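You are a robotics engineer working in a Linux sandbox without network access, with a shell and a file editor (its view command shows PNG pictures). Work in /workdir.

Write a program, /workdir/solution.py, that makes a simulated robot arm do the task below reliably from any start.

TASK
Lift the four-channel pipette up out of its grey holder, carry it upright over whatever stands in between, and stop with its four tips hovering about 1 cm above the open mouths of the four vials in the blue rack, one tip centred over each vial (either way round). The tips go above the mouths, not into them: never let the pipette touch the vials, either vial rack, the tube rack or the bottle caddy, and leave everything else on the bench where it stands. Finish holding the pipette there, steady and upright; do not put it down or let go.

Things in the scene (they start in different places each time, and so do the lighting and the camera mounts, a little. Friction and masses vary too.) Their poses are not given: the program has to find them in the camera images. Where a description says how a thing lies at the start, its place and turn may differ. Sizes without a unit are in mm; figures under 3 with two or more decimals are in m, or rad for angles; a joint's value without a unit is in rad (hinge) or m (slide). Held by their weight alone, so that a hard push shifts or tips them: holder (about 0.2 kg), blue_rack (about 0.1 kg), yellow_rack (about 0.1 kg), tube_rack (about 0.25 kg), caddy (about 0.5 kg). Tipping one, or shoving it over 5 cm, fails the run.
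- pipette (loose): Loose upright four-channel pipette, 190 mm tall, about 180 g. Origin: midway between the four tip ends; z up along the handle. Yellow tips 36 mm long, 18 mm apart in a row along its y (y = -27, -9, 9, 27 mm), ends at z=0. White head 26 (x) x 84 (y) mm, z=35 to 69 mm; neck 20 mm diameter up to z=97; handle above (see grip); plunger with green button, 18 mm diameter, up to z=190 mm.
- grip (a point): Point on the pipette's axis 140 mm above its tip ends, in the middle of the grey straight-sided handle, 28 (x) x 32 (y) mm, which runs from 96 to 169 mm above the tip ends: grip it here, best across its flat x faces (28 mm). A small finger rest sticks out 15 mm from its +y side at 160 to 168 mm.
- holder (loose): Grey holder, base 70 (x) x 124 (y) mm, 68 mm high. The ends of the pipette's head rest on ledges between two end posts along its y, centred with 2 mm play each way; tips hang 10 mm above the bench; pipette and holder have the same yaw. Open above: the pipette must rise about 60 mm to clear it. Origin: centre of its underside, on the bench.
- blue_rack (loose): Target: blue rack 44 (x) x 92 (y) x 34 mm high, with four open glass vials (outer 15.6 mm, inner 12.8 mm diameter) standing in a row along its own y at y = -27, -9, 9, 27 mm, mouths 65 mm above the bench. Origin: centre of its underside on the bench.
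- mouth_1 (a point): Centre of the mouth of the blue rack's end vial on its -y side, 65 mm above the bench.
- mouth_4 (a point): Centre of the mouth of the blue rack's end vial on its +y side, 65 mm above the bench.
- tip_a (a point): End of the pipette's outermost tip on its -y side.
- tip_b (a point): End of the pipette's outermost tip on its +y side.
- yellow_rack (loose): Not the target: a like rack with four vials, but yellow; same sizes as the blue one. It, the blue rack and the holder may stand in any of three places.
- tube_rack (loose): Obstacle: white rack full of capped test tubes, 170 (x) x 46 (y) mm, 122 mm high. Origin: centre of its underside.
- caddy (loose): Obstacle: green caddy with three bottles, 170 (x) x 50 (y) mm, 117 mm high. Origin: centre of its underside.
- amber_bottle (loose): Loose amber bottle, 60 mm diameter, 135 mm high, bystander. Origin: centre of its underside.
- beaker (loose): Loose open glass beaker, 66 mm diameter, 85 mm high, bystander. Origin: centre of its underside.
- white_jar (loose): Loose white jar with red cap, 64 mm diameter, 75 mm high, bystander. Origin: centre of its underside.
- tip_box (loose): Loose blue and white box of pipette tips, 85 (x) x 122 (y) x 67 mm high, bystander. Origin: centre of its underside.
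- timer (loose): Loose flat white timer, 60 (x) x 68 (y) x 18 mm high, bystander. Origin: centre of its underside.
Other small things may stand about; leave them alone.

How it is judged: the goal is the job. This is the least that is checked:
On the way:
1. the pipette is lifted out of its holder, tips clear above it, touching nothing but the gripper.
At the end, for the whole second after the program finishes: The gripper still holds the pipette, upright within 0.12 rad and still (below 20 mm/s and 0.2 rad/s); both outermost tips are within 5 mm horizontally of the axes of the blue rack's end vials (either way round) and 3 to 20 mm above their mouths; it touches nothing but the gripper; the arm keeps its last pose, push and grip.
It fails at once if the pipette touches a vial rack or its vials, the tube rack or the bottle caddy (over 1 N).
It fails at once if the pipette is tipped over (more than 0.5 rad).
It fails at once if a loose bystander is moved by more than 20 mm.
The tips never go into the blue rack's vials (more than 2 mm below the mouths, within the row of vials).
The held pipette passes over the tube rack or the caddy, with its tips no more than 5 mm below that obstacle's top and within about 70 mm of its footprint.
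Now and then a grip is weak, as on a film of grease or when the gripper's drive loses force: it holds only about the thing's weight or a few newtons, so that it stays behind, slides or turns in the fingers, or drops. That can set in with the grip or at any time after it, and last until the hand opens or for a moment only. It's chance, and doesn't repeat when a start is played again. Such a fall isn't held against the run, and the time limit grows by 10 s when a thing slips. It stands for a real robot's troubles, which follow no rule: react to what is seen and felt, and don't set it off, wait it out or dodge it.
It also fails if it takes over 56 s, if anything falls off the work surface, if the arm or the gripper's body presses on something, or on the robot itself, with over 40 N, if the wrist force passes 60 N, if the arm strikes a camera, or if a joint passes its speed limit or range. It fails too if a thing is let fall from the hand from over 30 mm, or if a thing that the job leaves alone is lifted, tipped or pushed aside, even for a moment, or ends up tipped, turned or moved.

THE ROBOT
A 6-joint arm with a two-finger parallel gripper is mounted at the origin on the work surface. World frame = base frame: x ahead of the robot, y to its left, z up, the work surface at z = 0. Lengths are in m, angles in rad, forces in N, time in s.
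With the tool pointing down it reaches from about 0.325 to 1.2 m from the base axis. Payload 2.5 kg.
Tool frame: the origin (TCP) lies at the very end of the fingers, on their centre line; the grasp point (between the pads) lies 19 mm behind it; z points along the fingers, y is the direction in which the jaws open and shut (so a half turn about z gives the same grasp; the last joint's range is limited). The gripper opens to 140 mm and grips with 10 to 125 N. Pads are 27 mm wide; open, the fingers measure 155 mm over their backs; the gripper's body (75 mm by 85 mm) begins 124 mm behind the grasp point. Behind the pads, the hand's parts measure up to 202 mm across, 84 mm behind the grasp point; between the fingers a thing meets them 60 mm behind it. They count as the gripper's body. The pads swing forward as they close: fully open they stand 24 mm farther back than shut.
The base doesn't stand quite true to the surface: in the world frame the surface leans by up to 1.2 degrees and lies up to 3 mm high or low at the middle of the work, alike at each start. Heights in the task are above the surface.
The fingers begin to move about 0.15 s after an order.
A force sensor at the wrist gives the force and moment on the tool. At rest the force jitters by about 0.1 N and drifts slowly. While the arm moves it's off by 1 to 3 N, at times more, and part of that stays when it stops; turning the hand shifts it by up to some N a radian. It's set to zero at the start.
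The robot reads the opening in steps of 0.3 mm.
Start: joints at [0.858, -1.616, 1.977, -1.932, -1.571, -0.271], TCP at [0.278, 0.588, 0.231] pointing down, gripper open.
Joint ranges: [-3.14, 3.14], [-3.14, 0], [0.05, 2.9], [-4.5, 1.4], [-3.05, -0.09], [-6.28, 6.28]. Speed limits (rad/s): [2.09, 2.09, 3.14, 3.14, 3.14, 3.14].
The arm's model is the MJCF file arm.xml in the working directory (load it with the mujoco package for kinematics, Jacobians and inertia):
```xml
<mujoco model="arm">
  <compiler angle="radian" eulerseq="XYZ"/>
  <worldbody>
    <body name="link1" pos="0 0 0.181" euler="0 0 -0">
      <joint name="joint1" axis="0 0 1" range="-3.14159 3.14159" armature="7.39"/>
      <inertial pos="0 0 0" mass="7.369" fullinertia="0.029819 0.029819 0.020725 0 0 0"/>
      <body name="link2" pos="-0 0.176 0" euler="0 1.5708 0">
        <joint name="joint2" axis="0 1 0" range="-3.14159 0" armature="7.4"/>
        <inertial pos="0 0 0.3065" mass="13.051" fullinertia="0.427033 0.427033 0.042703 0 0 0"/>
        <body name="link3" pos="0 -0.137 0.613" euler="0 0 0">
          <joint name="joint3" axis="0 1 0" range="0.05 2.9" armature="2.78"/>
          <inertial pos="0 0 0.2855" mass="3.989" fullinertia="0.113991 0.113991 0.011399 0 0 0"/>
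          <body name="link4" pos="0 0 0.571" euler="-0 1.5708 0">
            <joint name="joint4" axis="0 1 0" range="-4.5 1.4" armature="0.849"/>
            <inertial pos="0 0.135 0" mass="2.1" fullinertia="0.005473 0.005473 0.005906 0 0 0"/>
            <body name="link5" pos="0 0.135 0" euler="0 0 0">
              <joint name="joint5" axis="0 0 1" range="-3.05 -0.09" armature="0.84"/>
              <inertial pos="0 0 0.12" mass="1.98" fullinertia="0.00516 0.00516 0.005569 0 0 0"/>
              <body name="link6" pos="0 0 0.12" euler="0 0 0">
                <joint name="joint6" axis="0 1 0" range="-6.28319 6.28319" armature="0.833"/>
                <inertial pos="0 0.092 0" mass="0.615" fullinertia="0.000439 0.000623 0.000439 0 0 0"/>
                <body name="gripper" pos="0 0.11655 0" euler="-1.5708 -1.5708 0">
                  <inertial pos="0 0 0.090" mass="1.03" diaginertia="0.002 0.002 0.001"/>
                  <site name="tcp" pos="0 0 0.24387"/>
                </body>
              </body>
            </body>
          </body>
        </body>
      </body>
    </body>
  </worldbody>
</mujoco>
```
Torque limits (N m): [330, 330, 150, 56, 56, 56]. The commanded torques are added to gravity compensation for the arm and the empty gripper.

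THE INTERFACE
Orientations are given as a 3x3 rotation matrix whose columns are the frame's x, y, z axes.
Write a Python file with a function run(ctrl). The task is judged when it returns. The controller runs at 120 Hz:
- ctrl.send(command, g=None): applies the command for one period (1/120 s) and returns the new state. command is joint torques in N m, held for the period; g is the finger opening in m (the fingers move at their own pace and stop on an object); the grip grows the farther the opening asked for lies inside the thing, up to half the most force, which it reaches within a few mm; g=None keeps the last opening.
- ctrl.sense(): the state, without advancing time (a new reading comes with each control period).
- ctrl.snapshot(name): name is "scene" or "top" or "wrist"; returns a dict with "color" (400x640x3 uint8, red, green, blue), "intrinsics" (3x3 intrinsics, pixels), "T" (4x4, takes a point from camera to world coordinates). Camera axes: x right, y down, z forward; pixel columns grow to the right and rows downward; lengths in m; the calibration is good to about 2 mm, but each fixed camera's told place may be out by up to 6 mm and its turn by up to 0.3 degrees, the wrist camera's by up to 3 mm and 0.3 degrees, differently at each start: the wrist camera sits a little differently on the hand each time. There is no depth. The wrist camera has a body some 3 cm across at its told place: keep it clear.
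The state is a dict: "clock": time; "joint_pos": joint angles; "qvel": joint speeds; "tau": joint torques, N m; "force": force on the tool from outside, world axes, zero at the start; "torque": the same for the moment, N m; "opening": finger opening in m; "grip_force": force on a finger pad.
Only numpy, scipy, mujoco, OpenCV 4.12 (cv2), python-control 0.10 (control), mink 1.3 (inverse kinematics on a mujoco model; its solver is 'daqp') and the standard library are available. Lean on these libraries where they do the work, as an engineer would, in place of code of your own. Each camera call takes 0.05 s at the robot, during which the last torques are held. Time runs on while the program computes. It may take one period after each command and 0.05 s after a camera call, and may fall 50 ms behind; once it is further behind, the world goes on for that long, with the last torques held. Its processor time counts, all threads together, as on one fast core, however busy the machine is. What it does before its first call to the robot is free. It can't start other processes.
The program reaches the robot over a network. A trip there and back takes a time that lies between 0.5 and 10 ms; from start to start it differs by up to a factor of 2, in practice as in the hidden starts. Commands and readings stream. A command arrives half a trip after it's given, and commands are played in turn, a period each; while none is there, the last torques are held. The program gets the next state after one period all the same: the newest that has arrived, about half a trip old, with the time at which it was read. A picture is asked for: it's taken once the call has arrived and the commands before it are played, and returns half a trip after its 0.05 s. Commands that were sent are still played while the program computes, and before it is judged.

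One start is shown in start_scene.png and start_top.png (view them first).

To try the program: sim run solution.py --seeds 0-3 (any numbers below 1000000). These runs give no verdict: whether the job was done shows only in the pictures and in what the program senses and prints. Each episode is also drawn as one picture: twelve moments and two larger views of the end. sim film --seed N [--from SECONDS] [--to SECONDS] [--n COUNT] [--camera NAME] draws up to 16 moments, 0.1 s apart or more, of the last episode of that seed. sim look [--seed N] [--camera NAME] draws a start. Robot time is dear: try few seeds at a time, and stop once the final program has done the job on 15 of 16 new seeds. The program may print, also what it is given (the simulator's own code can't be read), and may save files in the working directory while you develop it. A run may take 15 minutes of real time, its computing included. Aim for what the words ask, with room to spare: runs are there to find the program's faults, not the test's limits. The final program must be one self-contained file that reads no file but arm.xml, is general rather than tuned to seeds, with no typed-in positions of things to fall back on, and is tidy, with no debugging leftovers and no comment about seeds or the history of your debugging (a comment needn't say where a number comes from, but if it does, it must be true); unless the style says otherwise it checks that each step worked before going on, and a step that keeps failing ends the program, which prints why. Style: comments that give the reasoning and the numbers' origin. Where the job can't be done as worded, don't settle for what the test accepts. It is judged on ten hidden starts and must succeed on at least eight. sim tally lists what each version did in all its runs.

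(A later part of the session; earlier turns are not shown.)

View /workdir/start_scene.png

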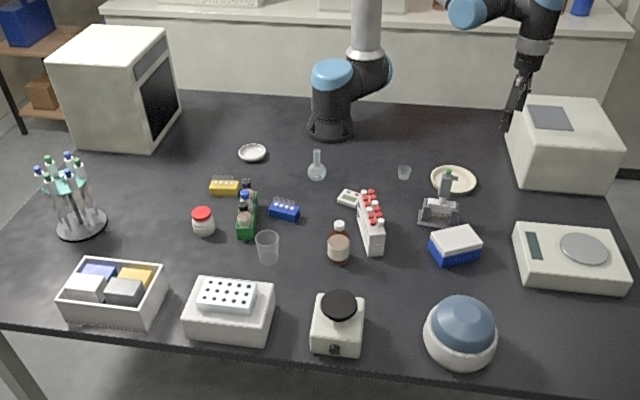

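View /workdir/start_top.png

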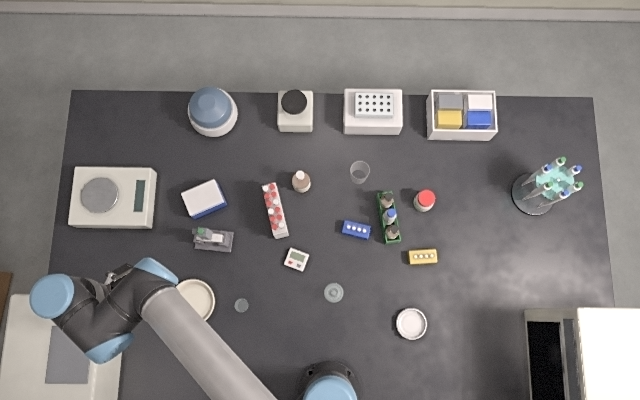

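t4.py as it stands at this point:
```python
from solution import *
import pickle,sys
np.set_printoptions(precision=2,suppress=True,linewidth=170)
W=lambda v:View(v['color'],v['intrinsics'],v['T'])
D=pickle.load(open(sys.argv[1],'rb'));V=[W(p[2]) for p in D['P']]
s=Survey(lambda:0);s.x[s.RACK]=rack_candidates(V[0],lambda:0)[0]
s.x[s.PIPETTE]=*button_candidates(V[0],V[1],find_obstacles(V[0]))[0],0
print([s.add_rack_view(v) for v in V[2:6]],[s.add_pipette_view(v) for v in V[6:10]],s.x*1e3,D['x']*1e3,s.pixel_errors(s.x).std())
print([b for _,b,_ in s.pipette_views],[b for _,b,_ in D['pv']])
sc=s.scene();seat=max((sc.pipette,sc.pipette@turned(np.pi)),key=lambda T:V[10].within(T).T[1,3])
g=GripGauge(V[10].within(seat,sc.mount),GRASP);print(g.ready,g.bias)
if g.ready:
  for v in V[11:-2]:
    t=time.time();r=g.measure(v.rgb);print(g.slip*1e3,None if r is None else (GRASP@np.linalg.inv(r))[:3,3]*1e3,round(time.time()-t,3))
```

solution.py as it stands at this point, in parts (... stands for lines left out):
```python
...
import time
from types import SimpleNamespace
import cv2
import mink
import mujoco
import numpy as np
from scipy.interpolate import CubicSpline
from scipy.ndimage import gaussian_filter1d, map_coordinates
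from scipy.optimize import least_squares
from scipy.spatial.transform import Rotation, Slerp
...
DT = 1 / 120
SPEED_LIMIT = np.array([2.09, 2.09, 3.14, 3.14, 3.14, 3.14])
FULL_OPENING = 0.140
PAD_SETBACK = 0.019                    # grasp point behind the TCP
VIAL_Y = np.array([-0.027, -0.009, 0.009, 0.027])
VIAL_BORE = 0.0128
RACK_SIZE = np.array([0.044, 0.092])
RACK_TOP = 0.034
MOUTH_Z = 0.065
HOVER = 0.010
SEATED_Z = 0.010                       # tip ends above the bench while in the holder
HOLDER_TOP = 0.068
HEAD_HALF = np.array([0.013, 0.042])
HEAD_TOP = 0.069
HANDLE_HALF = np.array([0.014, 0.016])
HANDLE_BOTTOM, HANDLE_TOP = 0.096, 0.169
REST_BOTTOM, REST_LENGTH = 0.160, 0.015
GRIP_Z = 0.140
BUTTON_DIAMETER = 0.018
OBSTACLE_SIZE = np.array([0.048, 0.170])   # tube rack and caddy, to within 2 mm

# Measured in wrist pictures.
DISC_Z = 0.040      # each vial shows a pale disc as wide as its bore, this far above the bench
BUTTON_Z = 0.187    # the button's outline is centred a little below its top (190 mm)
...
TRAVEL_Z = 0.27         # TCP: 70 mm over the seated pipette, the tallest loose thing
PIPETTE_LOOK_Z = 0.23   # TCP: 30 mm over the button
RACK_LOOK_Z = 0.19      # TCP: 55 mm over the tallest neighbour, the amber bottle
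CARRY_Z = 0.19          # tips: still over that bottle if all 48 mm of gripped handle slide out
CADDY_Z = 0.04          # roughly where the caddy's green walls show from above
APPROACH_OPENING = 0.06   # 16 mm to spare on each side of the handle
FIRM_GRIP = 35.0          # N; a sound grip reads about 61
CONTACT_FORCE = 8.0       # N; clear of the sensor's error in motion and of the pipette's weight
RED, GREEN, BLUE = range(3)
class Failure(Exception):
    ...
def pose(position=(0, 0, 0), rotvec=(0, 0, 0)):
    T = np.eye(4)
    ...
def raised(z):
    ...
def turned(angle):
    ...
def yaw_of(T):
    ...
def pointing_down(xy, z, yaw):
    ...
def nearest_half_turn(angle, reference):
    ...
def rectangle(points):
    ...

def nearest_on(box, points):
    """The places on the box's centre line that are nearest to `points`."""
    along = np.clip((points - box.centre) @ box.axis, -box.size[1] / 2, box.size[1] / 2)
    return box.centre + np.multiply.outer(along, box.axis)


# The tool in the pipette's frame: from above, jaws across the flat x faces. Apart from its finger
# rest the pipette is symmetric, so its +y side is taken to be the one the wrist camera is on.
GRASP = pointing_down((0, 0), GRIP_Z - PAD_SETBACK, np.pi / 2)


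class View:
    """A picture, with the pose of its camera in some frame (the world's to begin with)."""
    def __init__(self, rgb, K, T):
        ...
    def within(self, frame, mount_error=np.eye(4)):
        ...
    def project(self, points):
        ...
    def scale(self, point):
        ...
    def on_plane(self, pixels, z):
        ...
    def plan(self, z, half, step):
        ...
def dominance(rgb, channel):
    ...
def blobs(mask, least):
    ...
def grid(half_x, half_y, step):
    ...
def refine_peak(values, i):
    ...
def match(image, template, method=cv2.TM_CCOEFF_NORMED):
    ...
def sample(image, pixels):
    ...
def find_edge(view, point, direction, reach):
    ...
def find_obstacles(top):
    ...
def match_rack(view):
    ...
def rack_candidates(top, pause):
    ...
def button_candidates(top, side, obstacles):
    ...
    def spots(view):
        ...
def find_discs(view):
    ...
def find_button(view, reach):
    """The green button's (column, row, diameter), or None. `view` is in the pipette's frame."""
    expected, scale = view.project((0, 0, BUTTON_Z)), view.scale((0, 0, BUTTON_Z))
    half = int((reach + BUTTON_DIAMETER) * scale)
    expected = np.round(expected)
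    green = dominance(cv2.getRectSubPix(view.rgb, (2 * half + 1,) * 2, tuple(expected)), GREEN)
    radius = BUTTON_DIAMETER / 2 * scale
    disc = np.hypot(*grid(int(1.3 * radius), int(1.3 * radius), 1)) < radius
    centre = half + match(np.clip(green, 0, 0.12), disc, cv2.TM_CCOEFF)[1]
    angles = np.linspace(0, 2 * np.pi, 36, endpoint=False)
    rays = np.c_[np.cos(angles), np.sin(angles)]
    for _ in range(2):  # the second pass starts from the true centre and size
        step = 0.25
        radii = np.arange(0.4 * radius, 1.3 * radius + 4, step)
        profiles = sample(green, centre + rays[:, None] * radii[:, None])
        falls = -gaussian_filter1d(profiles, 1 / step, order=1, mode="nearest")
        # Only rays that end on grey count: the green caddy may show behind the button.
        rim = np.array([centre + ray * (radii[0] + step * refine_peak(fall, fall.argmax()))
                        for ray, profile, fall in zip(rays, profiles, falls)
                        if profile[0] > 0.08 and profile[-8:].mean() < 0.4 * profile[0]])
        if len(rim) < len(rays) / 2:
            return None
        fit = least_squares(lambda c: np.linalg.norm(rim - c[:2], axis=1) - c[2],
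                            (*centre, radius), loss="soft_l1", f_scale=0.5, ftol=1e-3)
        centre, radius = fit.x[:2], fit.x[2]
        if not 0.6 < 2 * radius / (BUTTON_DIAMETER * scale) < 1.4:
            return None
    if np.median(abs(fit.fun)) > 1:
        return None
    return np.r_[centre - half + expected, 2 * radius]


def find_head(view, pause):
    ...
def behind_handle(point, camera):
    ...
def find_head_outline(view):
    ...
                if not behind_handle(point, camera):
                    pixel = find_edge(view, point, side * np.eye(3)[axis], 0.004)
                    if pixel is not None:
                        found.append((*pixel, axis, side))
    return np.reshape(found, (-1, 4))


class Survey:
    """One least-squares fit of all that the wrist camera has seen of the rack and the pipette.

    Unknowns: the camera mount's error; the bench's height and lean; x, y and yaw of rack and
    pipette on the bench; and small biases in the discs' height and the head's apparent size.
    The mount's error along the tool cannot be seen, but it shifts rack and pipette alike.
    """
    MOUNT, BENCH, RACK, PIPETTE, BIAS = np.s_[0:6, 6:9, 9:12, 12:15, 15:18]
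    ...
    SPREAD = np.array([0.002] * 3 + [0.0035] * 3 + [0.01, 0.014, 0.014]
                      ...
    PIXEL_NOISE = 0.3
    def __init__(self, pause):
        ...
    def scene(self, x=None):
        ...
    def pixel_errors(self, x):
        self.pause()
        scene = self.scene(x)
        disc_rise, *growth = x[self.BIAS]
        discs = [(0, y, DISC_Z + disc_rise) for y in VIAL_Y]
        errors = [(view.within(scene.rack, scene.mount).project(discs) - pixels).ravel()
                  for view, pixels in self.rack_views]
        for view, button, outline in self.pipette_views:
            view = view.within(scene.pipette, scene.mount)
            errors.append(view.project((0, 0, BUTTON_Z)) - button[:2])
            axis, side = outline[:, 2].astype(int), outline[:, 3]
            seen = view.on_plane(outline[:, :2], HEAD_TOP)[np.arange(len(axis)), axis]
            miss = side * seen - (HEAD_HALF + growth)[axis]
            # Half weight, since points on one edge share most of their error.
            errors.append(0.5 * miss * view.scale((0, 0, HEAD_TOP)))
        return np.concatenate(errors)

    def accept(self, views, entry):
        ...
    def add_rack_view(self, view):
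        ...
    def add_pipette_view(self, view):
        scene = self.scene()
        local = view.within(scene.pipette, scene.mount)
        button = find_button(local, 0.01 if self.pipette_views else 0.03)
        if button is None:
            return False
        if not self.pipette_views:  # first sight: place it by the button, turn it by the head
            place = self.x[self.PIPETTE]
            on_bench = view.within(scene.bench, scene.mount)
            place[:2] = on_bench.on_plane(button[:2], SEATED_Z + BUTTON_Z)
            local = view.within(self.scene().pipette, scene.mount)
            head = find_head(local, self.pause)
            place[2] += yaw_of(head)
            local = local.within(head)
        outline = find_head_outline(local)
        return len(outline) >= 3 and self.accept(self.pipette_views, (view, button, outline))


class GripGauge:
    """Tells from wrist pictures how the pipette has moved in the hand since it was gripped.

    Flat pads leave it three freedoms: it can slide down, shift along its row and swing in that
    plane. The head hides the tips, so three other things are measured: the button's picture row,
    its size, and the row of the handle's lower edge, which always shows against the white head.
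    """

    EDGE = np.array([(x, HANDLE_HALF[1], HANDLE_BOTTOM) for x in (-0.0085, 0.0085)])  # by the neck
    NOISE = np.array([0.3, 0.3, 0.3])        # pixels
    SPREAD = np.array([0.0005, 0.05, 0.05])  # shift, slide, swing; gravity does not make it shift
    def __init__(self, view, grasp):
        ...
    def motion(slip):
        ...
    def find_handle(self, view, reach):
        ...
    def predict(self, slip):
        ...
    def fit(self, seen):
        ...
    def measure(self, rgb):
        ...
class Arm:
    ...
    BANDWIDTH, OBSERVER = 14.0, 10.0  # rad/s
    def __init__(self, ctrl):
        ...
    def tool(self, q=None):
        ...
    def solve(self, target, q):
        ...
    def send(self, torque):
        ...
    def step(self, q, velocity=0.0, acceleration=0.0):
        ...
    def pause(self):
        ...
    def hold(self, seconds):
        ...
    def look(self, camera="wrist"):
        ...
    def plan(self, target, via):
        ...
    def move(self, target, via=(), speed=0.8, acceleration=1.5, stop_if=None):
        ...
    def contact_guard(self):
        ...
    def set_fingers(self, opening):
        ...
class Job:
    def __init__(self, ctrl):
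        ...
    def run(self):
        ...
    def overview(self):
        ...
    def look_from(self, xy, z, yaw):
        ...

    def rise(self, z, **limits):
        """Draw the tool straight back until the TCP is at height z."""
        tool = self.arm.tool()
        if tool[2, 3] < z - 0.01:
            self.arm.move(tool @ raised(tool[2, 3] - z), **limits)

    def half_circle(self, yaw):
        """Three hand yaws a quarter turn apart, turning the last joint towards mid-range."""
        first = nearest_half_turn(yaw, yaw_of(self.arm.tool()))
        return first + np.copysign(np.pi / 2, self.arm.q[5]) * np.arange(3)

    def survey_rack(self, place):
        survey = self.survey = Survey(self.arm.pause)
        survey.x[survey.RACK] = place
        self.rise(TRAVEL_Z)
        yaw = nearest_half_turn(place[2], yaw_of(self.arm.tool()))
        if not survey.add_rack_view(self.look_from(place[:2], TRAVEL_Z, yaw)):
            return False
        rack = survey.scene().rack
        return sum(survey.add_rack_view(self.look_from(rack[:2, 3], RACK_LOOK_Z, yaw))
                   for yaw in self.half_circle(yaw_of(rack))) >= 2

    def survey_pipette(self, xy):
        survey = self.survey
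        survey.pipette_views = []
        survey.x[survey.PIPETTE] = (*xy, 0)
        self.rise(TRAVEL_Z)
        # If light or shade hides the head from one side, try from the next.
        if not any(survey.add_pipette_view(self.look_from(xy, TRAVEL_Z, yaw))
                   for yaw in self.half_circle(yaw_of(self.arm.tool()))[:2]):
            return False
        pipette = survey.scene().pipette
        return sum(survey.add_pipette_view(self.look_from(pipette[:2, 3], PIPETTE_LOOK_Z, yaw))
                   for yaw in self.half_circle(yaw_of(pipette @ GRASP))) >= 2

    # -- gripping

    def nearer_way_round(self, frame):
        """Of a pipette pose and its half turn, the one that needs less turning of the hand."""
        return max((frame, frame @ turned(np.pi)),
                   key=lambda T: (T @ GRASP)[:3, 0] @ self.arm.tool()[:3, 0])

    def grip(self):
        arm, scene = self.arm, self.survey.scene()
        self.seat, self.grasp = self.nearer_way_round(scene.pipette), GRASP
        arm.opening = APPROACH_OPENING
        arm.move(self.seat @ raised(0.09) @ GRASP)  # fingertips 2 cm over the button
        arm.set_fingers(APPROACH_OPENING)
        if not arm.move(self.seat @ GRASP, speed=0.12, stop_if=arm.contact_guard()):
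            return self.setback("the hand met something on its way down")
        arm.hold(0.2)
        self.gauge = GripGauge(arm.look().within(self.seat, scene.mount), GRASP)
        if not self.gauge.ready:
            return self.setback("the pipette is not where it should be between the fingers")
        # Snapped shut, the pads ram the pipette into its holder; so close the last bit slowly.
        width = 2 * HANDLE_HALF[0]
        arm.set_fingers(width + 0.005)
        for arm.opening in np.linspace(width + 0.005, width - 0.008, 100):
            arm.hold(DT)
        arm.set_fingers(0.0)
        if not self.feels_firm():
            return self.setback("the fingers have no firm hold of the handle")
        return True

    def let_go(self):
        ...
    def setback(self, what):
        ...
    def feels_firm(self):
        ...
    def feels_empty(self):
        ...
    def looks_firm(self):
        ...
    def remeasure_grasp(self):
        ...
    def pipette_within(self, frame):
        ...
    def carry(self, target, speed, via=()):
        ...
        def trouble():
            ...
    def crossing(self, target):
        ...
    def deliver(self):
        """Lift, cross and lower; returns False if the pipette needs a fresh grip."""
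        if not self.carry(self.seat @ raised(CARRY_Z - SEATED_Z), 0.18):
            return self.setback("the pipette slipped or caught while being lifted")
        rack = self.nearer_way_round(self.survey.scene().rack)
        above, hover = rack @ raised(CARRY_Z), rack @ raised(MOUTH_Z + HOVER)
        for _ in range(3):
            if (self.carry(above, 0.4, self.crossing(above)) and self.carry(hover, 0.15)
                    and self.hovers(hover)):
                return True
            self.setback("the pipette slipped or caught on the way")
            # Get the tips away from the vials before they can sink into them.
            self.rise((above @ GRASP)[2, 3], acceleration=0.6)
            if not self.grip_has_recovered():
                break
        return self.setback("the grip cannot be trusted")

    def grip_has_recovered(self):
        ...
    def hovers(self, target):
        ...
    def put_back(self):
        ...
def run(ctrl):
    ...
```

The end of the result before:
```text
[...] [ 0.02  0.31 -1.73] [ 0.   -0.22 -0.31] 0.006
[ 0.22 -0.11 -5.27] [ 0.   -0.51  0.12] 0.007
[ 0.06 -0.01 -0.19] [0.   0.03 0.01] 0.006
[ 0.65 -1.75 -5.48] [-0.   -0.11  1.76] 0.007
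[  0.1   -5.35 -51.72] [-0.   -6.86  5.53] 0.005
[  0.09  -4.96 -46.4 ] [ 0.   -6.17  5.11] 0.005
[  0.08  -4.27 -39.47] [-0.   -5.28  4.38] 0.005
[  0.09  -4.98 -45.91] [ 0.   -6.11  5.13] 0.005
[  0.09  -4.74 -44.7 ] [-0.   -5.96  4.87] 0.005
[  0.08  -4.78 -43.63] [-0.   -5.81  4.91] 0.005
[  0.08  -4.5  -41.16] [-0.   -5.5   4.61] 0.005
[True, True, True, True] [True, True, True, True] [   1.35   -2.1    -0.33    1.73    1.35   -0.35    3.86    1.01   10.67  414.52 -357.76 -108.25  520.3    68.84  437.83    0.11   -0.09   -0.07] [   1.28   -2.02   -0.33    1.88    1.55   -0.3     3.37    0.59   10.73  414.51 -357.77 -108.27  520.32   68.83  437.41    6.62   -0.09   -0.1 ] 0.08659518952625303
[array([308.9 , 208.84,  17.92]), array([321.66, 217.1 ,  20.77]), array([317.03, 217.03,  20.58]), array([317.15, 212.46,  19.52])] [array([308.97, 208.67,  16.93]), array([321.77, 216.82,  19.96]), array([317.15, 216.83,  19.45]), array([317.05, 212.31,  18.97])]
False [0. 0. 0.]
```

```bash
cd /workdir; python - <<'E'
s=open('solution.py').read()
def rep(a,b,c):
    global s
    i=s.index(a);j=s.index(b,i);s=s[:i]+c+s[j:]
def sub(a,b):
    global s
    assert a in s,a
    s=s.replace(a,b)
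rep("# The tool in the pipette's frame","GRASP =","""# The tool in the pipette's frame: from above, jaws across the flat x faces, camera on the +y side.
# In this program +y points away from the finger rest, which would block the view of the handle.
""")
sub("class Survey:",'''def finger_rest_evidence(view):
    """How clearly the three edges of a finger rest show on the pipette's -y side."""
    grey = cv2.GaussianBlur(view.plan(REST_TOP, 40, 0.001)[..., GREEN], (0, 0), 0.7)
    down, across = np.gradient(grey)
    # The map is in mm about cell 40; the rest ends at y = -31 and, in the pictures, x = +-9.
    edges = (down[8:11, 34:47].mean(1), across[11:21, 30:33].mean(0), across[11:21, 48:51].mean(0))
    return np.cbrt(np.prod([abs(edge).max() for edge in edges]))


class Survey:''')
sub("REST_BOTTOM, REST_LENGTH = 0.160, 0.015","REST_BOTTOM, REST_TOP, REST_LENGTH = 0.160, 0.168, 0.015")
sub('''

class GripGauge:''','''
    def seat(self):
        """The pipette's pose in its holder, with the finger rest on its -y side."""
        scene = self.scene()
        return max((scene.pipette, scene.pipette @ turned(np.pi)),
                   key=lambda frame: sum(finger_rest_evidence(view.within(frame, scene.mount))
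                                         for view, _, _ in self.pipette_views))


class GripGauge:''')
rep("    def half_circle","    def survey_rack",'''    def handy_yaw(self, yaw):
        """`yaw`, give or take half turns, so that the hand turns little and tends to unwind.

        Pointing down, the hand's yaw is joint 1 minus joint 6. The factor 0.7 keeps it within
        4.9 rad, which leaves joint 6 in range wherever on the bench joint 1 points.
        """
        return nearest_half_turn(yaw, 0.7 * (self.arm.q[0] - self.arm.q[5]))

    def half_circle(self, yaw):
        """Three hand yaws a quarter turn apart, in the direction that unwinds the wrist."""
        first = self.handy_yaw(yaw)
        return first - np.copysign(np.pi / 2, first) * np.arange(3)

''')
sub("""        yaw = nearest_half_turn(place[2], yaw_of(self.arm.tool()))
        if not survey.add_rack_view(self.look_from(place[:2], TRAVEL_Z, yaw)):""","""        if not survey.add_rack_view(self.look_from(place[:2], TRAVEL_Z, self.handy_yaw(place[2]))):""")
sub("self.half_circle(yaw_of(pipette @ GRASP))","self.half_circle(yaw_of(pipette))")
rep("    def nearer_way_round","    def grip(","")
sub("self.nearer_way_round(scene.pipette), GRASP","self.survey.seat(), GRASP")
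sub("""        rack = self.nearer_way_round(self.survey.scene().rack)
""","""        rack = self.survey.scene().rack
        yaw = yaw_of(rack @ GRASP)
        rack = rack @ turned(self.handy_yaw(yaw) - yaw)  # either way round will do
""")
open('solution.py','w').write(s)
E
sed -i 's/^print(\[b for.*/sc=s.scene();print(np.array([[finger_rest_evidence(v.within(F,sc.mount)) for v,_,_ in s.pipette_views] for F in (s.seat(),s.seat()@turned(np.pi))]).ravel(),yaw_of(s.seat()))/' t4.py
python t4.py d/r7979491922.pkl|head -2; python t4.py d/r8577158360.pkl 2>&1| head -2;  cat solution.py rec.py > dev.py; sim run dev.py --seeds 2-5
```

```text
[True, True, True, True] [True, True, True, True] [   -1.79    -2.25    -0.31     1.79     3.89     1.37     5.05     5.4      8.45   696.71    24.1  -2865.22   463.7   -356.99  -777.93    -0.11     0.02     0.03] [   -1.8     -1.85    -0.25     3.2      3.83     1.17     4.69     5.28     7.79   696.75    24.11 -2864.96   463.81  -356.87  -777.39     4.93     0.       0.15] 0.07634850415118215
[35.68 35.45 31.36 11.42  2.8  18.05  3.7   0.44] 2.363649097637007
[True, True, True, True] [True, True, True, True] [   1.35   -2.1    -0.33    1.73    1.35   -0.35    3.86    1.01   10.67  414.52 -357.76 -108.25  520.3    68.84  437.83    0.11   -0.09   -0.07] [   1.28   -2.02   -0.33    1.88    1.55   -0.3     3.37    0.59   10.73  414.51 -357.77 -108.27  520.32   68.83  437.41    6.62   -0.09   -0.1 ] 0.08659518952625303
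[27.13 11.53 23.43 40.75  1.09  0.96  1.01  2.94] -2.703741787273342
seed 2: ran (25.37 s)
  peaks (forces smoothed over 0.04 s; joint_speed as a share of its limit): {'wrist_N': 2.76, 'joint_speed': 0.7}
  printed:
    Done: the tips hover over the blue rack's vials.
    d/r19161447079.pkl t 23.2583 obst 2
    views 4 [3, 4, 9, 4] -0.4 -2.2 -0.6 2.8 -2.3 -0.5 -1.8 1.5 -0.4 538.8 -22.2 -535.9 599.1 226.8 -568.3 0.1 -0.1 -0.2
    gauge [-0.7 -1.4] [ 0.  -0.2]
seed 3: ran (26.59 s)
  peaks (forces smoothed over 0.04 s; joint_speed as a share of its limit): {'wrist_N': 2.88, 'joint_speed': 0.7}
  printed:
    Done: the tips hover over the blue rack's vials.
    d/r19156346657.pkl t 24.475 obst 2
    views 4 [4, 4, 9, 4] -0.6 -0.1 0.1 3.5 1.8 0.7 2.2 1.4 4.1 446.6 -324.0 -406.8 605.0 -76.0 -271.0 0.1 -0.1 -0.1
    gauge [-1.3 -1.7] [1.9 0.5]
seed 4: stopped at 56.00 s: out of time (56.0 s)
  peaks (forces smoothed over 0.04 s; joint_speed as a share of its limit): {'wrist_N': 4.11, 'joint_speed': 0.7}
  printed:
    19.2 s: the pipette slipped or caught while being lifted
    35.0 s: the pipette slipped or caught while being lifted
    50.8 s: the pipette slipped or caught while being lifted
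    d/r19187425232.pkl t 55.9917 obst 2
    views 4 [9] -0.4 -0.1 -0.1 2.4 0.7 0.5 -1.6 -0.0 4.1 679.7 -3.6 -389.4 545.2 376.9 -594.6 -0.0 0.1 0.0
    gauge [-0.6 -0.3] [0.4 3.5]
    [[18.0, 0.1, -0.3], [18.3, -0.2, 0.2], [18.6, -0.1, -0.2], [18.8, -0.6, 2.4], [19.1, -0.3, 3.2], [19.3, -0.4, 3.5], [19.4, -0.6, 3.3], [20.2, -0.6, 1.7], [21.8, -0.3, 0.4], [33.8, 0.4, -0.2], [34.1, 0.3, -0.0], [34.3, -0.0, 0.3], [34.6, 0.1, 1.5], [34.9, -0.1, 3.3], [35.1, 0.3, 2.8], [35.1, 0.2, 3.1], [35.9, -0.1, 1.6], [37.6, 0.3, 0.2], [49.6, 0.0, 0.4], [49.9, 0.1, 0.3], [50.1, 0.1, 0.2], [50.4, -0.1, 2.3], [50.7, -0.0, 3.3], [50.9, -0.2, 3.3], [50.9, 0.0, 3.2], [51.8, -0.1, 1.3], [53.4, 0.0, 0.2]]
seed 5: ran (25.77 s)
  peaks (forces smoothed over 0.04 s; joint_speed as a share of its limit): {'wrist_N': 2.76, 'joint_speed': 0.7}
  printed:
    Done: the tips hover over the blue rack's vials.
    d/r19156382525.pkl t 23.6667 obst 2
    views 4 [5, 4, 9, 4] -1.3 0.5 0.1 -1.1 0.3 0.4 0.1 2.6 4.6 515.6 252.1 -548.8 432.6 -161.4 -157.2 -0.2 0.1 0.0
    gauge [-0.5 -0.1] [0.1 1.3]
seed 2 drawn, picture: /workdir/pics/film_11_2.png
seed 3 drawn, picture: /workdir/pics/film_11_3.png
seed 4 drawn, picture: /workdir/pics/film_11_4.png
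seed 5 drawn, picture: /workdir/pics/film_11_5.png
4 run
```

```bash
cd /workdir; cat > t5.py <<'E'
from solution import *
import pickle,sys
np.set_printoptions(precision=1,suppress=True,linewidth=200)
W=lambda v:View(v['color'],v['intrinsics'],v['T'])
rows=[]
for f in sys.argv[1:]:
    D=pickle.load(open(f,'rb'));V=[W(p[2]) for p in D['P']]
    s=Survey(lambda:0);s.x=D['x'];sc=s.scene();seat=max((sc.pipette,sc.pipette@turned(np.pi)),key=lambda T:V[10].within(T).T[1,3])
    g=GripGauge(V[10].within(seat,sc.mount),GRASP);print(f,g.ready,g.bias);R=[]
    idx=[i for i in range(11,len(V)-2) if D['P'][i][1]['opening']<.03][:22]
    for i in idx:
        v=View(V[i].rgb,g.view.K,g.view.T);r=g.measure(v.rgb)
        R.append(np.r_[np.r_[find_button(v,.03)[1:],g.find_handle(v,.007) or np.nan]-g.predict(np.zeros(3)),(GRASP@np.linalg.inv(r))[1:3,3]*1e3])
    print(np.array(R).T)
    rows.append(np.hstack([cv2.resize(V[i].rgb[155:300,290:365,::-1],None,fx=3,fy=3,interpolation=cv2.INTER_CUBIC) for i in [10]+idx[:18:3]+[idx[4]]]))
cv2.imwrite('m.png',np.vstack(rows))
E
python t5.py d/r191*
```

View /workdir/m.png

```text
d/r19156346657.pkl True [-0.3  0.4  0.8]
[[-0.2 -0.2  0.1 -0.1 -0.2 -0.  -0.1  0.  -0.3 -0.2 -0.3 -0.2 -0.9 -0.9 -0.8 -0.8 -0.7 -0.6 -1.  -1.  -1.  -1.1]
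 [-0.2 -0.1 -0.3 -0.   0.2 -0.2 -0.4 -0.2 -0.1 -0.3 -0.3 -0.3 -0.6 -0.3 -0.3 -0.3 -0.4 -0.4 -0.4 -0.4 -0.4 -0.4]
 [ 0.1  0.2  0.2  0.2  0.1  0.1  0.   0.1  0.3  0.1  0.1  nan  0.1  0.3  0.3  0.2  0.1  0.1  0.1  0.   0.1  0.1]
 [-0.4 -0.5 -0.2 -0.4 -0.4 -0.2 -0.  -0.1 -0.7 -0.3 -0.3  1.9 -0.9 -1.3 -1.1 -1.  -0.5 -0.5 -0.9 -0.7 -0.8 -0.9]
 [-0.4 -0.3 -0.4  0.1  0.5 -0.4 -0.8 -0.3 -0.2 -0.7 -0.8 -1.5 -1.7 -1.  -0.9 -1.  -1.3 -1.1 -1.3 -1.4 -1.5 -1.4]]
d/r19156382525.pkl True [-0.5 -0.2  0.7]
[[-0.2 -0.3 -0.2 -0.2 -0.4 -0.4 -0.4 -0.4 -0.3 -0.4 -0.2 -0.6 -0.7 -0.8 -0.9 -0.8 -0.7 -0.7 -0.8 -0.7 -1.1 -0.8]
 [ 0.5  0.5  0.6  0.6  0.7  0.6  0.6  0.5  0.4  0.5  0.7  0.5  0.5  0.5  0.4  0.4  0.3  0.3  0.4  0.2  0.7  0.3]
 [-0.2 -0.2 -0.2 -0.2 -0.2 -0.2 -0.2 -0.2 -0.2 -0.2 -0.2 -0.2 -0.2 -0.3 -0.3 -0.3 -0.3 -0.2 -0.3 -0.3 -0.3 -0.3]
 [ 0.   0.1  0.1  0.  -0.1 -0.1 -0.  -0.   0.1 -0.   0.  -0.1 -0.3 -0.1 -0.2 -0.2 -0.1 -0.2 -0.2 -0.1 -0.5 -0.1]
 [ 0.9  0.9  1.2  1.2  1.3  1.   0.9  0.9  0.7  0.9  1.3  0.7  0.7  0.5  0.2  0.3  0.   0.3  0.2 -0.1  0.8 -0. ]]
d/r19161447079.pkl True [ 0.  -0.3  0.9]
[[-0.2 -0.2 -0.2 -0.2 -0.4 -0.3 -0.4 -0.4 -0.4 -0.4 -0.6 -0.6 -0.6 -0.7 -0.6 -0.7 -0.4 -0.5 -0.5 -0.6 -0.5]
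 [-0.1 -0.1 -0.1 -0.1 -0.2 -0.4 -0.3 -0.5 -0.4 -0.1 -0.3 -0.3 -0.3 -0.4 -0.1 -0.1 -0.2 -0.2 -0.3 -0.3 -0.3]
 [-0.1  0.1  0.1  0.1  0.2  0.1  0.1 -0.1  0.2  0.2  0.2  0.1  0.1 -0.1  0.1  0.1  0.1  0.1 -0.  -0.  -0.1]
 [ 0.  -0.4 -0.4 -0.4 -0.6 -0.4 -0.5 -0.  -0.5 -0.6 -0.7 -0.6 -0.5 -0.2 -0.6 -0.7 -0.5 -0.6 -0.2 -0.3 -0.1]
 [-0.4 -0.2 -0.2 -0.2 -0.5 -1.  -0.8 -1.3 -0.9 -0.4 -0.9 -0.8 -1.  -1.4 -0.4 -0.6 -0.5 -0.6 -0.9 -1.  -1. ]]
d/r19187425232.pkl True [-0.9  0.2  0.7]
[[-0.2 -0.4 -0.3 -0.5 -0.2 -0.1 -0.2 -0.4 -0.4 -0.2 -0.4 -0.6 -0.4 -0.4 -0.1 -0.3 -0.5 -0.3 -0.2 -0.4 -0.3 -0.5]
 [-0.1  0.2  0.   1.1  1.4  1.5  1.4  0.8  0.3 -0.   0.1  0.3  0.8  1.5  1.3  1.5  0.8  0.2  0.2  0.2  0.1  1.1]
 [-0.1 -0.  -0.  -0.  -0.1 -0.1  0.   0.  -0.  -0.1 -0.1 -0.  -0.1 -0.2 -0.2 -0.2 -0.1 -0.1  0.2  0.1  0.1  0. ]
 [ 0.1 -0.3 -0.2 -0.7 -0.4 -0.3 -0.7 -0.6 -0.3 -0.  -0.1 -0.4 -0.2 -0.5 -0.2 -0.3 -0.5 -0.1 -0.6 -0.5 -0.5 -0.7]
 [-0.3  0.2 -0.2  2.4  3.2  3.5  3.4  1.7  0.4 -0.1 -0.   0.3  1.5  3.3  2.8  3.2  1.6  0.2  0.4  0.4  0.2  2.3]]
```

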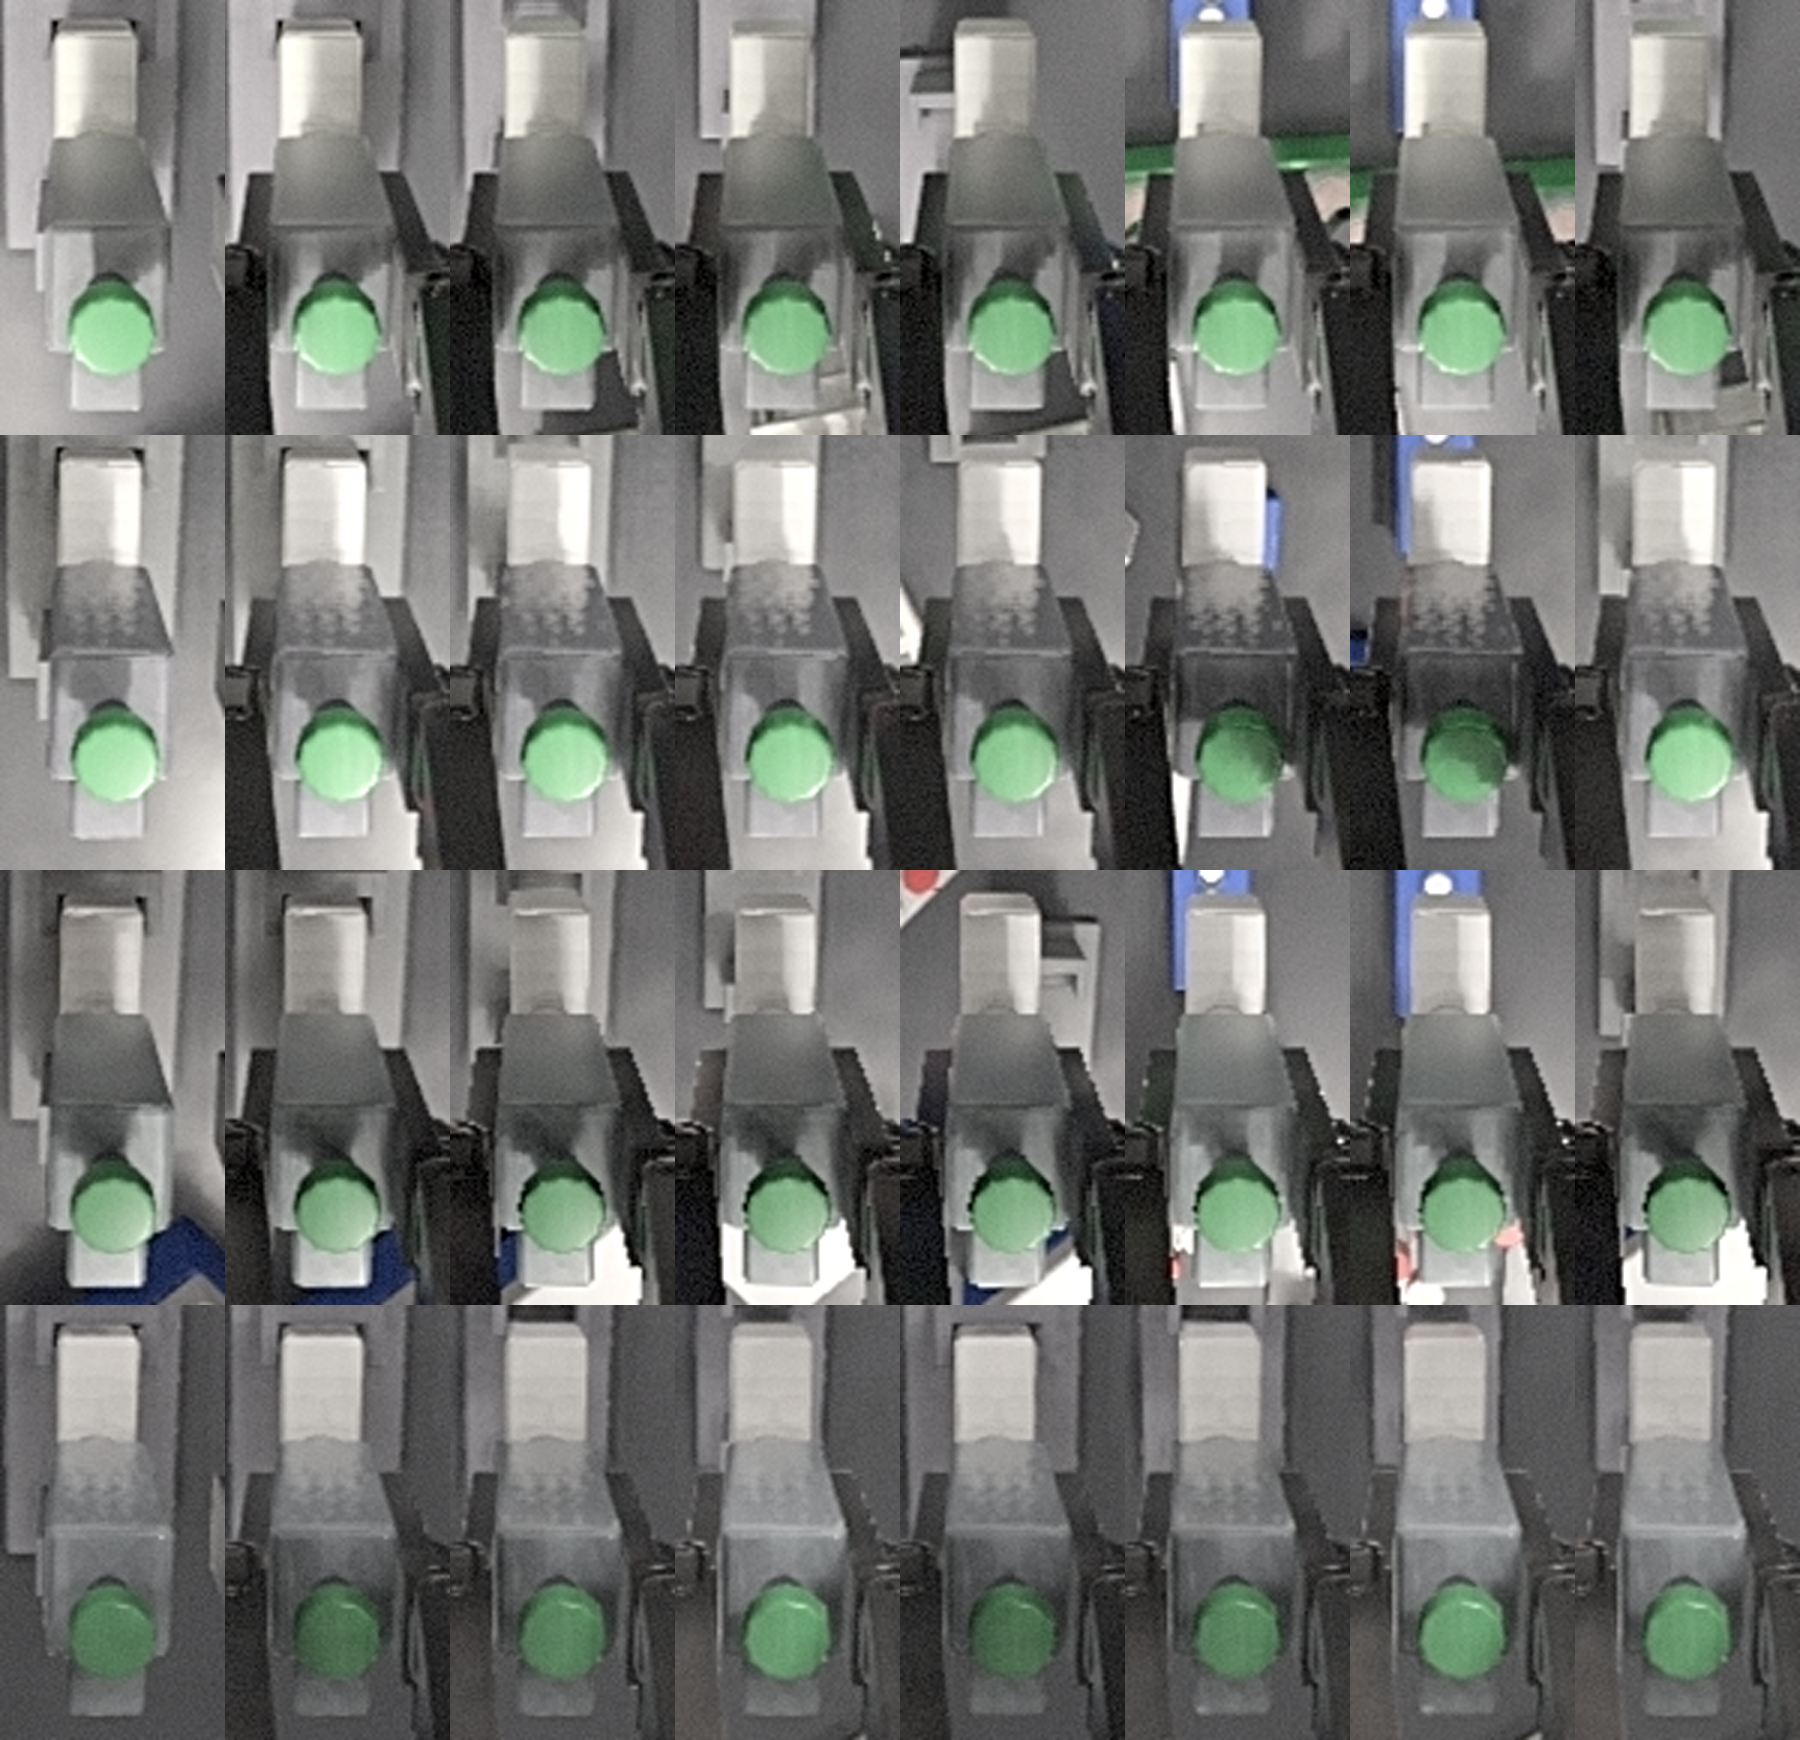

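```bash
cd /workdir; cat > ed.py <<'E'
s=open('solution.py').read()
def save(): open('solution.py','w').write(s)
def rep(a,b,c):
    global s
    i=s.index(a);j=s.index(b,i);s=s[:i]+c+s[j:];save()
def sub(a,b):
    global s
    assert a in s,a
    s=s.replace(a,b);save()
E
python - <<'E'
from ed import *
rep("class GripGauge","# ------",'''class GripGauge:
    """Tells from wrist pictures how the pipette has moved in the hand since it was gripped.

    Between flat pads it can slide down and swing about the grip. The head hides the tips, so two
    other things are watched: the button, above the grip, and the handle's lower edge, below it,
    which always shows against the white head. A slide moves both the same way in the picture,
    a swing moves them opposite ways.
    """

    BUTTON = (0, 0, BUTTON_Z)
    # Two places on the edge, to either side of the grey neck.
    EDGE = np.array([(x, HANDLE_HALF[1], HANDLE_BOTTOM) for x in (-0.0085, 0.0085)])

    def __init__(self, view):
        """`view` is taken with the tool at GRASP, in the frame of the seated pipette."""
        self.view = view
        self.slip, self.bias = np.zeros((2, 2))
        button, edge = find_button(view, 0.005), self.find_handle(view, 0.004)
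        self.ready = button is not None and edge is not None
        if self.ready:
            self.bias = (button[1], edge) - self.rows(self.slip)
            # 6 pixels are 3.5 mm here: any more and it is not where the survey put it.
            self.ready = np.linalg.norm(button - view.project(self.BUTTON)) < 6

    @staticmethod
    def motion(slip):
        slide, swing = slip
        return pose((0, 0, GRIP_Z), (swing, 0, 0)) @ raised(-GRIP_Z - slide)

    def rows(self, slip):
        """The picture rows at which button and edge would show."""
        view = self.view.within(self.motion(slip))
        return self.bias + view.project([self.BUTTON, self.EDGE.mean(0)])[:, 1]

    def find_handle(self, view, reach):
        pixels = [find_edge(view, point, (0, -1, 0), reach) for point in self.EDGE]
        # The neck or a shadow can only make an edge higher up in the picture; take the lower.
        return max((pixel[1] for pixel in pixels if pixel is not None), default=None)

    def measure(self, rgb):
        """The tool's pose in the pipette's frame now, or None if the button is out of sight."""
        view = View(rgb, self.view.K, self.view.T)
        button = find_button(view.within(self.motion(self.slip)), 0.03)
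        if button is None:
            return None
        # First put it all down to sliding, which is near enough to find the edge.
        slide, swing = self.slip
        slide, = least_squares(lambda x: self.rows((*x, swing))[0] - button[1], slide,
                               method="lm").x
        self.slip = slide, swing
        edge = self.find_handle(view.within(self.motion(self.slip)), 0.01)
        if edge is not None:
            self.slip = least_squares(lambda x: self.rows(x) - (button[1], edge), self.slip,
                                      method="lm").x
        return np.linalg.solve(self.motion(self.slip), GRASP)


''')
sub("scene.mount), GRASP)","scene.mount))")
sub("return np.r_[centre - half + expected, 2 * radius]","return centre - half + expected")
sub("The green button's (column, row, diameter), or None.","Pixel of the green button's centre, or None.")
sub("button[:2]","button")
E
cat > t6.py <<'E'
import sys,pickle,glob,numpy as np,os
np.set_printoptions(precision=1,suppress=True,linewidth=200)
src=open('solution.py').read()
variants={'base':src}
if sys.argv[1]=='v':
  variants['raw']=src.replace("        falls = -gaussian_filter1d(profiles,","        falls = -gaussian_filter1d(sample(green*(cv2.getRectSubPix(view.rgb, (2 * half + 1,) * 2, tuple(expected))[...,1]+20.), centre + rays[:, None] * radii[:, None]),")
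  variants['sqrt']=variants['raw'].replace("+20.)","+20.)**.5")
for n,c in variants.items():
  exec(c);print(n)
  W=lambda v:View(v['color'],v['intrinsics'],v['T'])
  for f in sys.argv[2:]:
    D=pickle.load(open(f,'rb'));V=[W(p[2]) for p in D['P']]
    s=Survey(lambda:0);s.x[s.RACK]=rack_candidates(V[0],lambda:0)[0]
    s.x[s.PIPETTE]=*button_candidates(V[0],V[1],find_obstacles(V[0]))[0],0
    ok=sum([s.add_rack_view(v) for v in V[2:6]]+[s.add_pipette_view(v) for v in V[6:10]]);sc=s.scene()
    print(f[3:14],ok,s.x[6:9]*1e3,sc.rack[:3,3]*1e3,sc.pipette[:3,3]*1e3,s.pixel_errors(s.x).std().round(3),end=' ')
    v=V[10].within(s.seat(),sc.mount)
    if abs(v.T[1,3]-.083)<.01:
        g=GripGauge(v);R=np.array([(GRASP@np.linalg.inv(g.measure(V[i].rgb)))[1:3,3]*1e3 for i in range(11,len(V)-2) if D['P'][i][1]['opening']<.03]);print(g.bias,R.min(0),R.max(0),end='')
    print()
E
python t6.py v d/r*
```

```text
base
19156346657 8 [2.2 1.4 4.1] [ 446.6 -324.    -0.1] [605.1 -76.    9.6] 0.073 [-0.3  1. ] [-0.8 -0.9] [ 0.3 -0. ]
19156382525 8 [0.1 2.6 4.6] [515.6 252.1  -1.6] [ 432.6 -161.4    7.7] 0.083 [-0.5  0.8] [-0.  -1.3] [ 0.5 -0.5]
19161447079 8 [-1.8  1.5 -0.4] [538.8 -22.2  -1.6] [599.1 226.7   8.8] 0.078 [0.  1.1] [-0.4 -0.6] [-0.  -0.1]
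19187425232 8 [-1.7 -2.7  4.2] [679.6  -3.8  -4.5] [544.8 377.2   5. ] 0.157 [-0.5  1.1] [-0.2 -0.8] [ 0.7 -0.1]
7979491922. 8 [5.1 5.4 8.4] [696.7  24.1  -0.7] [ 463.8 -357.     9.2] 0.076 
8577158360. 8 [ 3.9  1.  10.7] [ 414.5 -357.8   -0.9] [520.4  68.8   8.4] 0.087 
raw
19156346657 8 [ 1.6 -1.4  4.4] [ 446.6 -324.1    0. ] [605.2 -76.2   9. ] 0.068 [-0.5  1.1] [-0.4 -0.5] [0.4 0. ]
19156382525 8 [-2.1  0.9  0.6] [515.8 252.   -2.2] [ 433.3 -161.4    7.4] 0.138 [-0.7  0.7] [ 0.2 -0.8] [ 0.6 -0.3]
19161447079 8 [ 0.4 -2.   3.4] [538.6 -22.3  -1.4] [598.6 226.7   7.9] 0.063 [0.5 1. ] [-0.7 -0.9] [0.2 0.2]
19187425232 8 [-2.1 -2.2  3.5] [679.7  -3.7  -4.4] [544.8 377.2   5.2] 0.151 [-0.4  1.1] [-0.2 -0.8] [ 0.6 -0.2]
7979491922. 8 [4.5 2.6 8.2] [696.7  24.   -1.1] [ 463.8 -357.1    9.8] 0.066 
8577158360. 8 [ 2.2 -1.2  7.6] [ 414.6 -357.8   -0.5] [520.6  68.7   8.1] 0.08 
sqrt
19156346657 8 [2.1 0.9 4.7] [ 446.6 -324.    -0.3] [604.9 -76.    9.2] 0.076 [-0.1  1.1] [-0.6 -0.6] [ 0.2 -0.2]
19156382525 8 [-1.6  2.8  1.4] [515.7 252.1  -1.6] [ 433.2 -161.4    7.3] 0.134 [-0.3  0.9] [ 0.1 -0.9] [ 0.5 -0.3]
19161447079 8 [-1.5 -0.5  0.5] [538.7 -22.3  -1.7] [599.  226.6   8.1] 0.068 [0.3 1.2] [-0.5 -0.7] [-0.1 -0.1]
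19187425232 8 [-1.9 -3.1  3.9] [679.7  -3.8  -4.5] [544.8 377.1   4.8] 0.146 [-0.3  1.2] [-0.3 -0.7] [ 0.7 -0.1]
7979491922. 8 [4.8 4.7 8.4] [696.7  24.1  -1. ] [ 463.8 -357.     9.2] 0.068 
8577158360. 8 [3.1 0.2 9.7] [ 414.5 -357.8   -1. ] [520.4  68.8   8.1] 0.084
```

```bash
cd /workdir; cat solution.py rec.py > dev.py; sim run dev.py --seeds 6-11 | grep -v drawn; python -c "
import pickle,numpy as np
np.set_printoptions(precision=4,suppress=True,linewidth=200)
S=pickle.load(open('d/r19161447079.pkl','rb'))['S'];i=np.where((S[:,-1]>0)&(S[:,-1]<.0329))[0][0];print(S[i:i+140:5][:,[0,7,8,9,13,14,15]])"
```

```text
seed 6: ran (27.21 s, 0.05 s of it while the program computed)
  peaks (forces smoothed over 0.04 s; joint_speed as a share of its limit): {'wrist_N': 2.75, 'joint_speed': 0.7}
  printed:
    Done: the tips hover over the blue rack's vials.
    d/r19268248526.pkl t 25.05 obst 2
    views 4 [4, 4, 9, 4] -1.4 -1.1 -0.0 1.7 1.4 0.7 5.6 0.5 9.3 591.1 322.1 -204.8 502.5 -342.0 -134.2 -0.1 -0.2 -0.1
    gauge [-0.3 -0.6] [ 0.2 -0.1]
seed 7: ran (27.97 s)
  peaks (forces smoothed over 0.04 s; joint_speed as a share of its limit): {'wrist_N': 2.85, 'joint_speed': 0.7}
  printed:
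    Done: the tips hover over the blue rack's vials.
    d/r19271523533.pkl t 25.8583 obst 2
    views 4 [5, 4, 9, 4] 0.5 -1.4 -0.3 0.7 -0.5 -0.1 0.8 2.6 0.7 691.3 35.6 -2754.3 497.6 -343.9 -690.1 -0.0 0.1 0.2
    gauge [-0.8 -0.8] [ 0.1 -0. ]
seed 8: ran (27.51 s)
  peaks (forces smoothed over 0.04 s; joint_speed as a share of its limit): {'wrist_N': 2.76, 'joint_speed': 0.7}
  printed:
    Done: the tips hover over the blue rack's vials.
    d/r19275702018.pkl t 25.3917 obst 2
    views 4 [4, 4, 9, 4] 0.6 -1.7 -0.3 1.3 -1.2 -0.5 1.6 -1.4 4.4 519.6 -183.9 -154.8 502.1 378.1 207.7 -0.1 -0.1 -0.3
    gauge [-1.1 -1.3] [-0.8 -0.8]
seed 9: ran (25.77 s)
  peaks (forces smoothed over 0.04 s; joint_speed as a share of its limit): {'wrist_N': 2.76, 'joint_speed': 0.7}
  printed:
    Done: the tips hover over the blue rack's vials.
    d/r19273383871.pkl t 23.65 obst 2
    views 4 [4, 4, 9, 5] -1.5 -1.0 -0.1 -1.2 -0.7 0.3 4.5 3.3 8.8 686.7 67.4 -2641.2 503.1 -231.2 259.1 -0.1 -0.3 -0.3
    gauge [ 0.  -0.2] [0.7 0.3]
seed 10: ran (25.4 s)
  peaks (forces smoothed over 0.04 s; joint_speed as a share of its limit): {'wrist_N': 2.75, 'joint_speed': 0.7}
  printed:
    Done: the tips hover over the blue rack's vials.
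    d/r19298465496.pkl t 23.2833 obst 2
    views 4 [5, 4, 9, 4] 1.3 -2.2 -0.5 1.5 2.4 0.2 0.8 2.2 5.7 507.3 58.0 -2729.9 568.1 -190.0 -15.3 -0.1 0.0 -0.1
    gauge [-0.3 -1. ] [ 0.4 -0.2]
seed 11: ran (41.64 s)
  peaks (forces smoothed over 0.04 s; joint_speed as a share of its limit): {'wrist_N': 2.81, 'joint_speed': 0.7}
  printed:
    19.9 s: the fingers have no firm hold of the handle
    Done: the tips hover over the blue rack's vials.
    d/r19319823102.pkl t 39.525 obst 2
    views 4 [9, 4, 9, 5] -0.8 -3.0 -0.6 1.3 -3.6 -0.6 1.7 -3.2 7.7 475.3 -379.7 -446.9 358.4 382.5 -248.3 -0.0 0.0 -0.0
    gauge [-1.2 -0.6] [-0.2  0.1]
6 run
[[16.55   -0.3803  0.2622  0.1606  0.0329  0.      0.0329]
 [16.5917 -0.4605  0.24    0.2149  0.0329  0.      0.0322]
 [16.6333 -0.7909  0.5052  0.3465  0.0329  0.      0.0316]
 [16.675  -0.8185  0.1812  0.2704  0.0329  0.      0.0309]
 [16.7167 -0.4795  0.3189  0.2265  0.0329  0.      0.0302]
 [16.7583 -0.7085  0.2027  0.1706  0.0322  0.      0.0296]
 [16.8    -0.6272  0.2584  0.2982  0.0315  0.      0.0289]
 [16.8417 -0.6401  0.2224  0.1428  0.0308  0.      0.0283]
 [16.8833 -0.6121  0.1435  0.2775  0.0304  0.      0.0276]
 [16.925  -0.7892  0.3798 -0.0063  0.0298  0.      0.027 ]
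 [16.9667 -0.6357  0.2241  0.2701  0.0291  0.0847  0.0263]
 [17.0083 -1.0819  0.624   1.3515  0.0284  2.4952  0.0256]
 [17.05   -0.5237  0.3053 -0.3163  0.028  10.2075  0.025 ]
 [17.0917 -0.5457  0.2185  1.0846  0.0277 19.9454  0.0243]
 [17.1333 -0.8879  0.5438  1.2243  0.0273 30.4466  0.0237]
 [17.175  -1.0748  0.0912  0.895   0.027  41.3166  0.023 ]
 [17.2167 -0.8322  0.4146  1.081   0.027  52.4054  0.0224]
 [17.2583 -1.0268  0.4289  0.9831  0.0266 60.6733  0.0217]
 [17.3    -1.1042  0.3656  1.4557  0.0266 60.6659  0.0211]
 [17.3417 -1.1467  0.256   2.0639  0.0266 60.6747  0.0204]
 [17.3833 -1.0679  0.5103  1.4025  0.0266 60.6781  0.    ]
 [17.425  -1.4607  0.1179  1.3532  0.0266 60.6785  0.    ]
 [17.4667 -1.3925  0.2609  1.3537  0.0266 60.6851  0.    ]
 [17.5083 -1.0738  0.1784  1.8327  0.0266 60.6801  0.    ]
 [17.55   -1.2866  0.4348  1.9047  0.0266 60.6765  0.    ]
 [17.5917 -1.1002  0.183   2.0287  0.0266 60.6789  0.    ]
 [17.6333 -1.3026  0.2422  1.8512  0.0266 60.6829  0.    ]
 [17.675  -1.3449  0.1717  2.2175  0.0266 60.6797  0.    ]]
```

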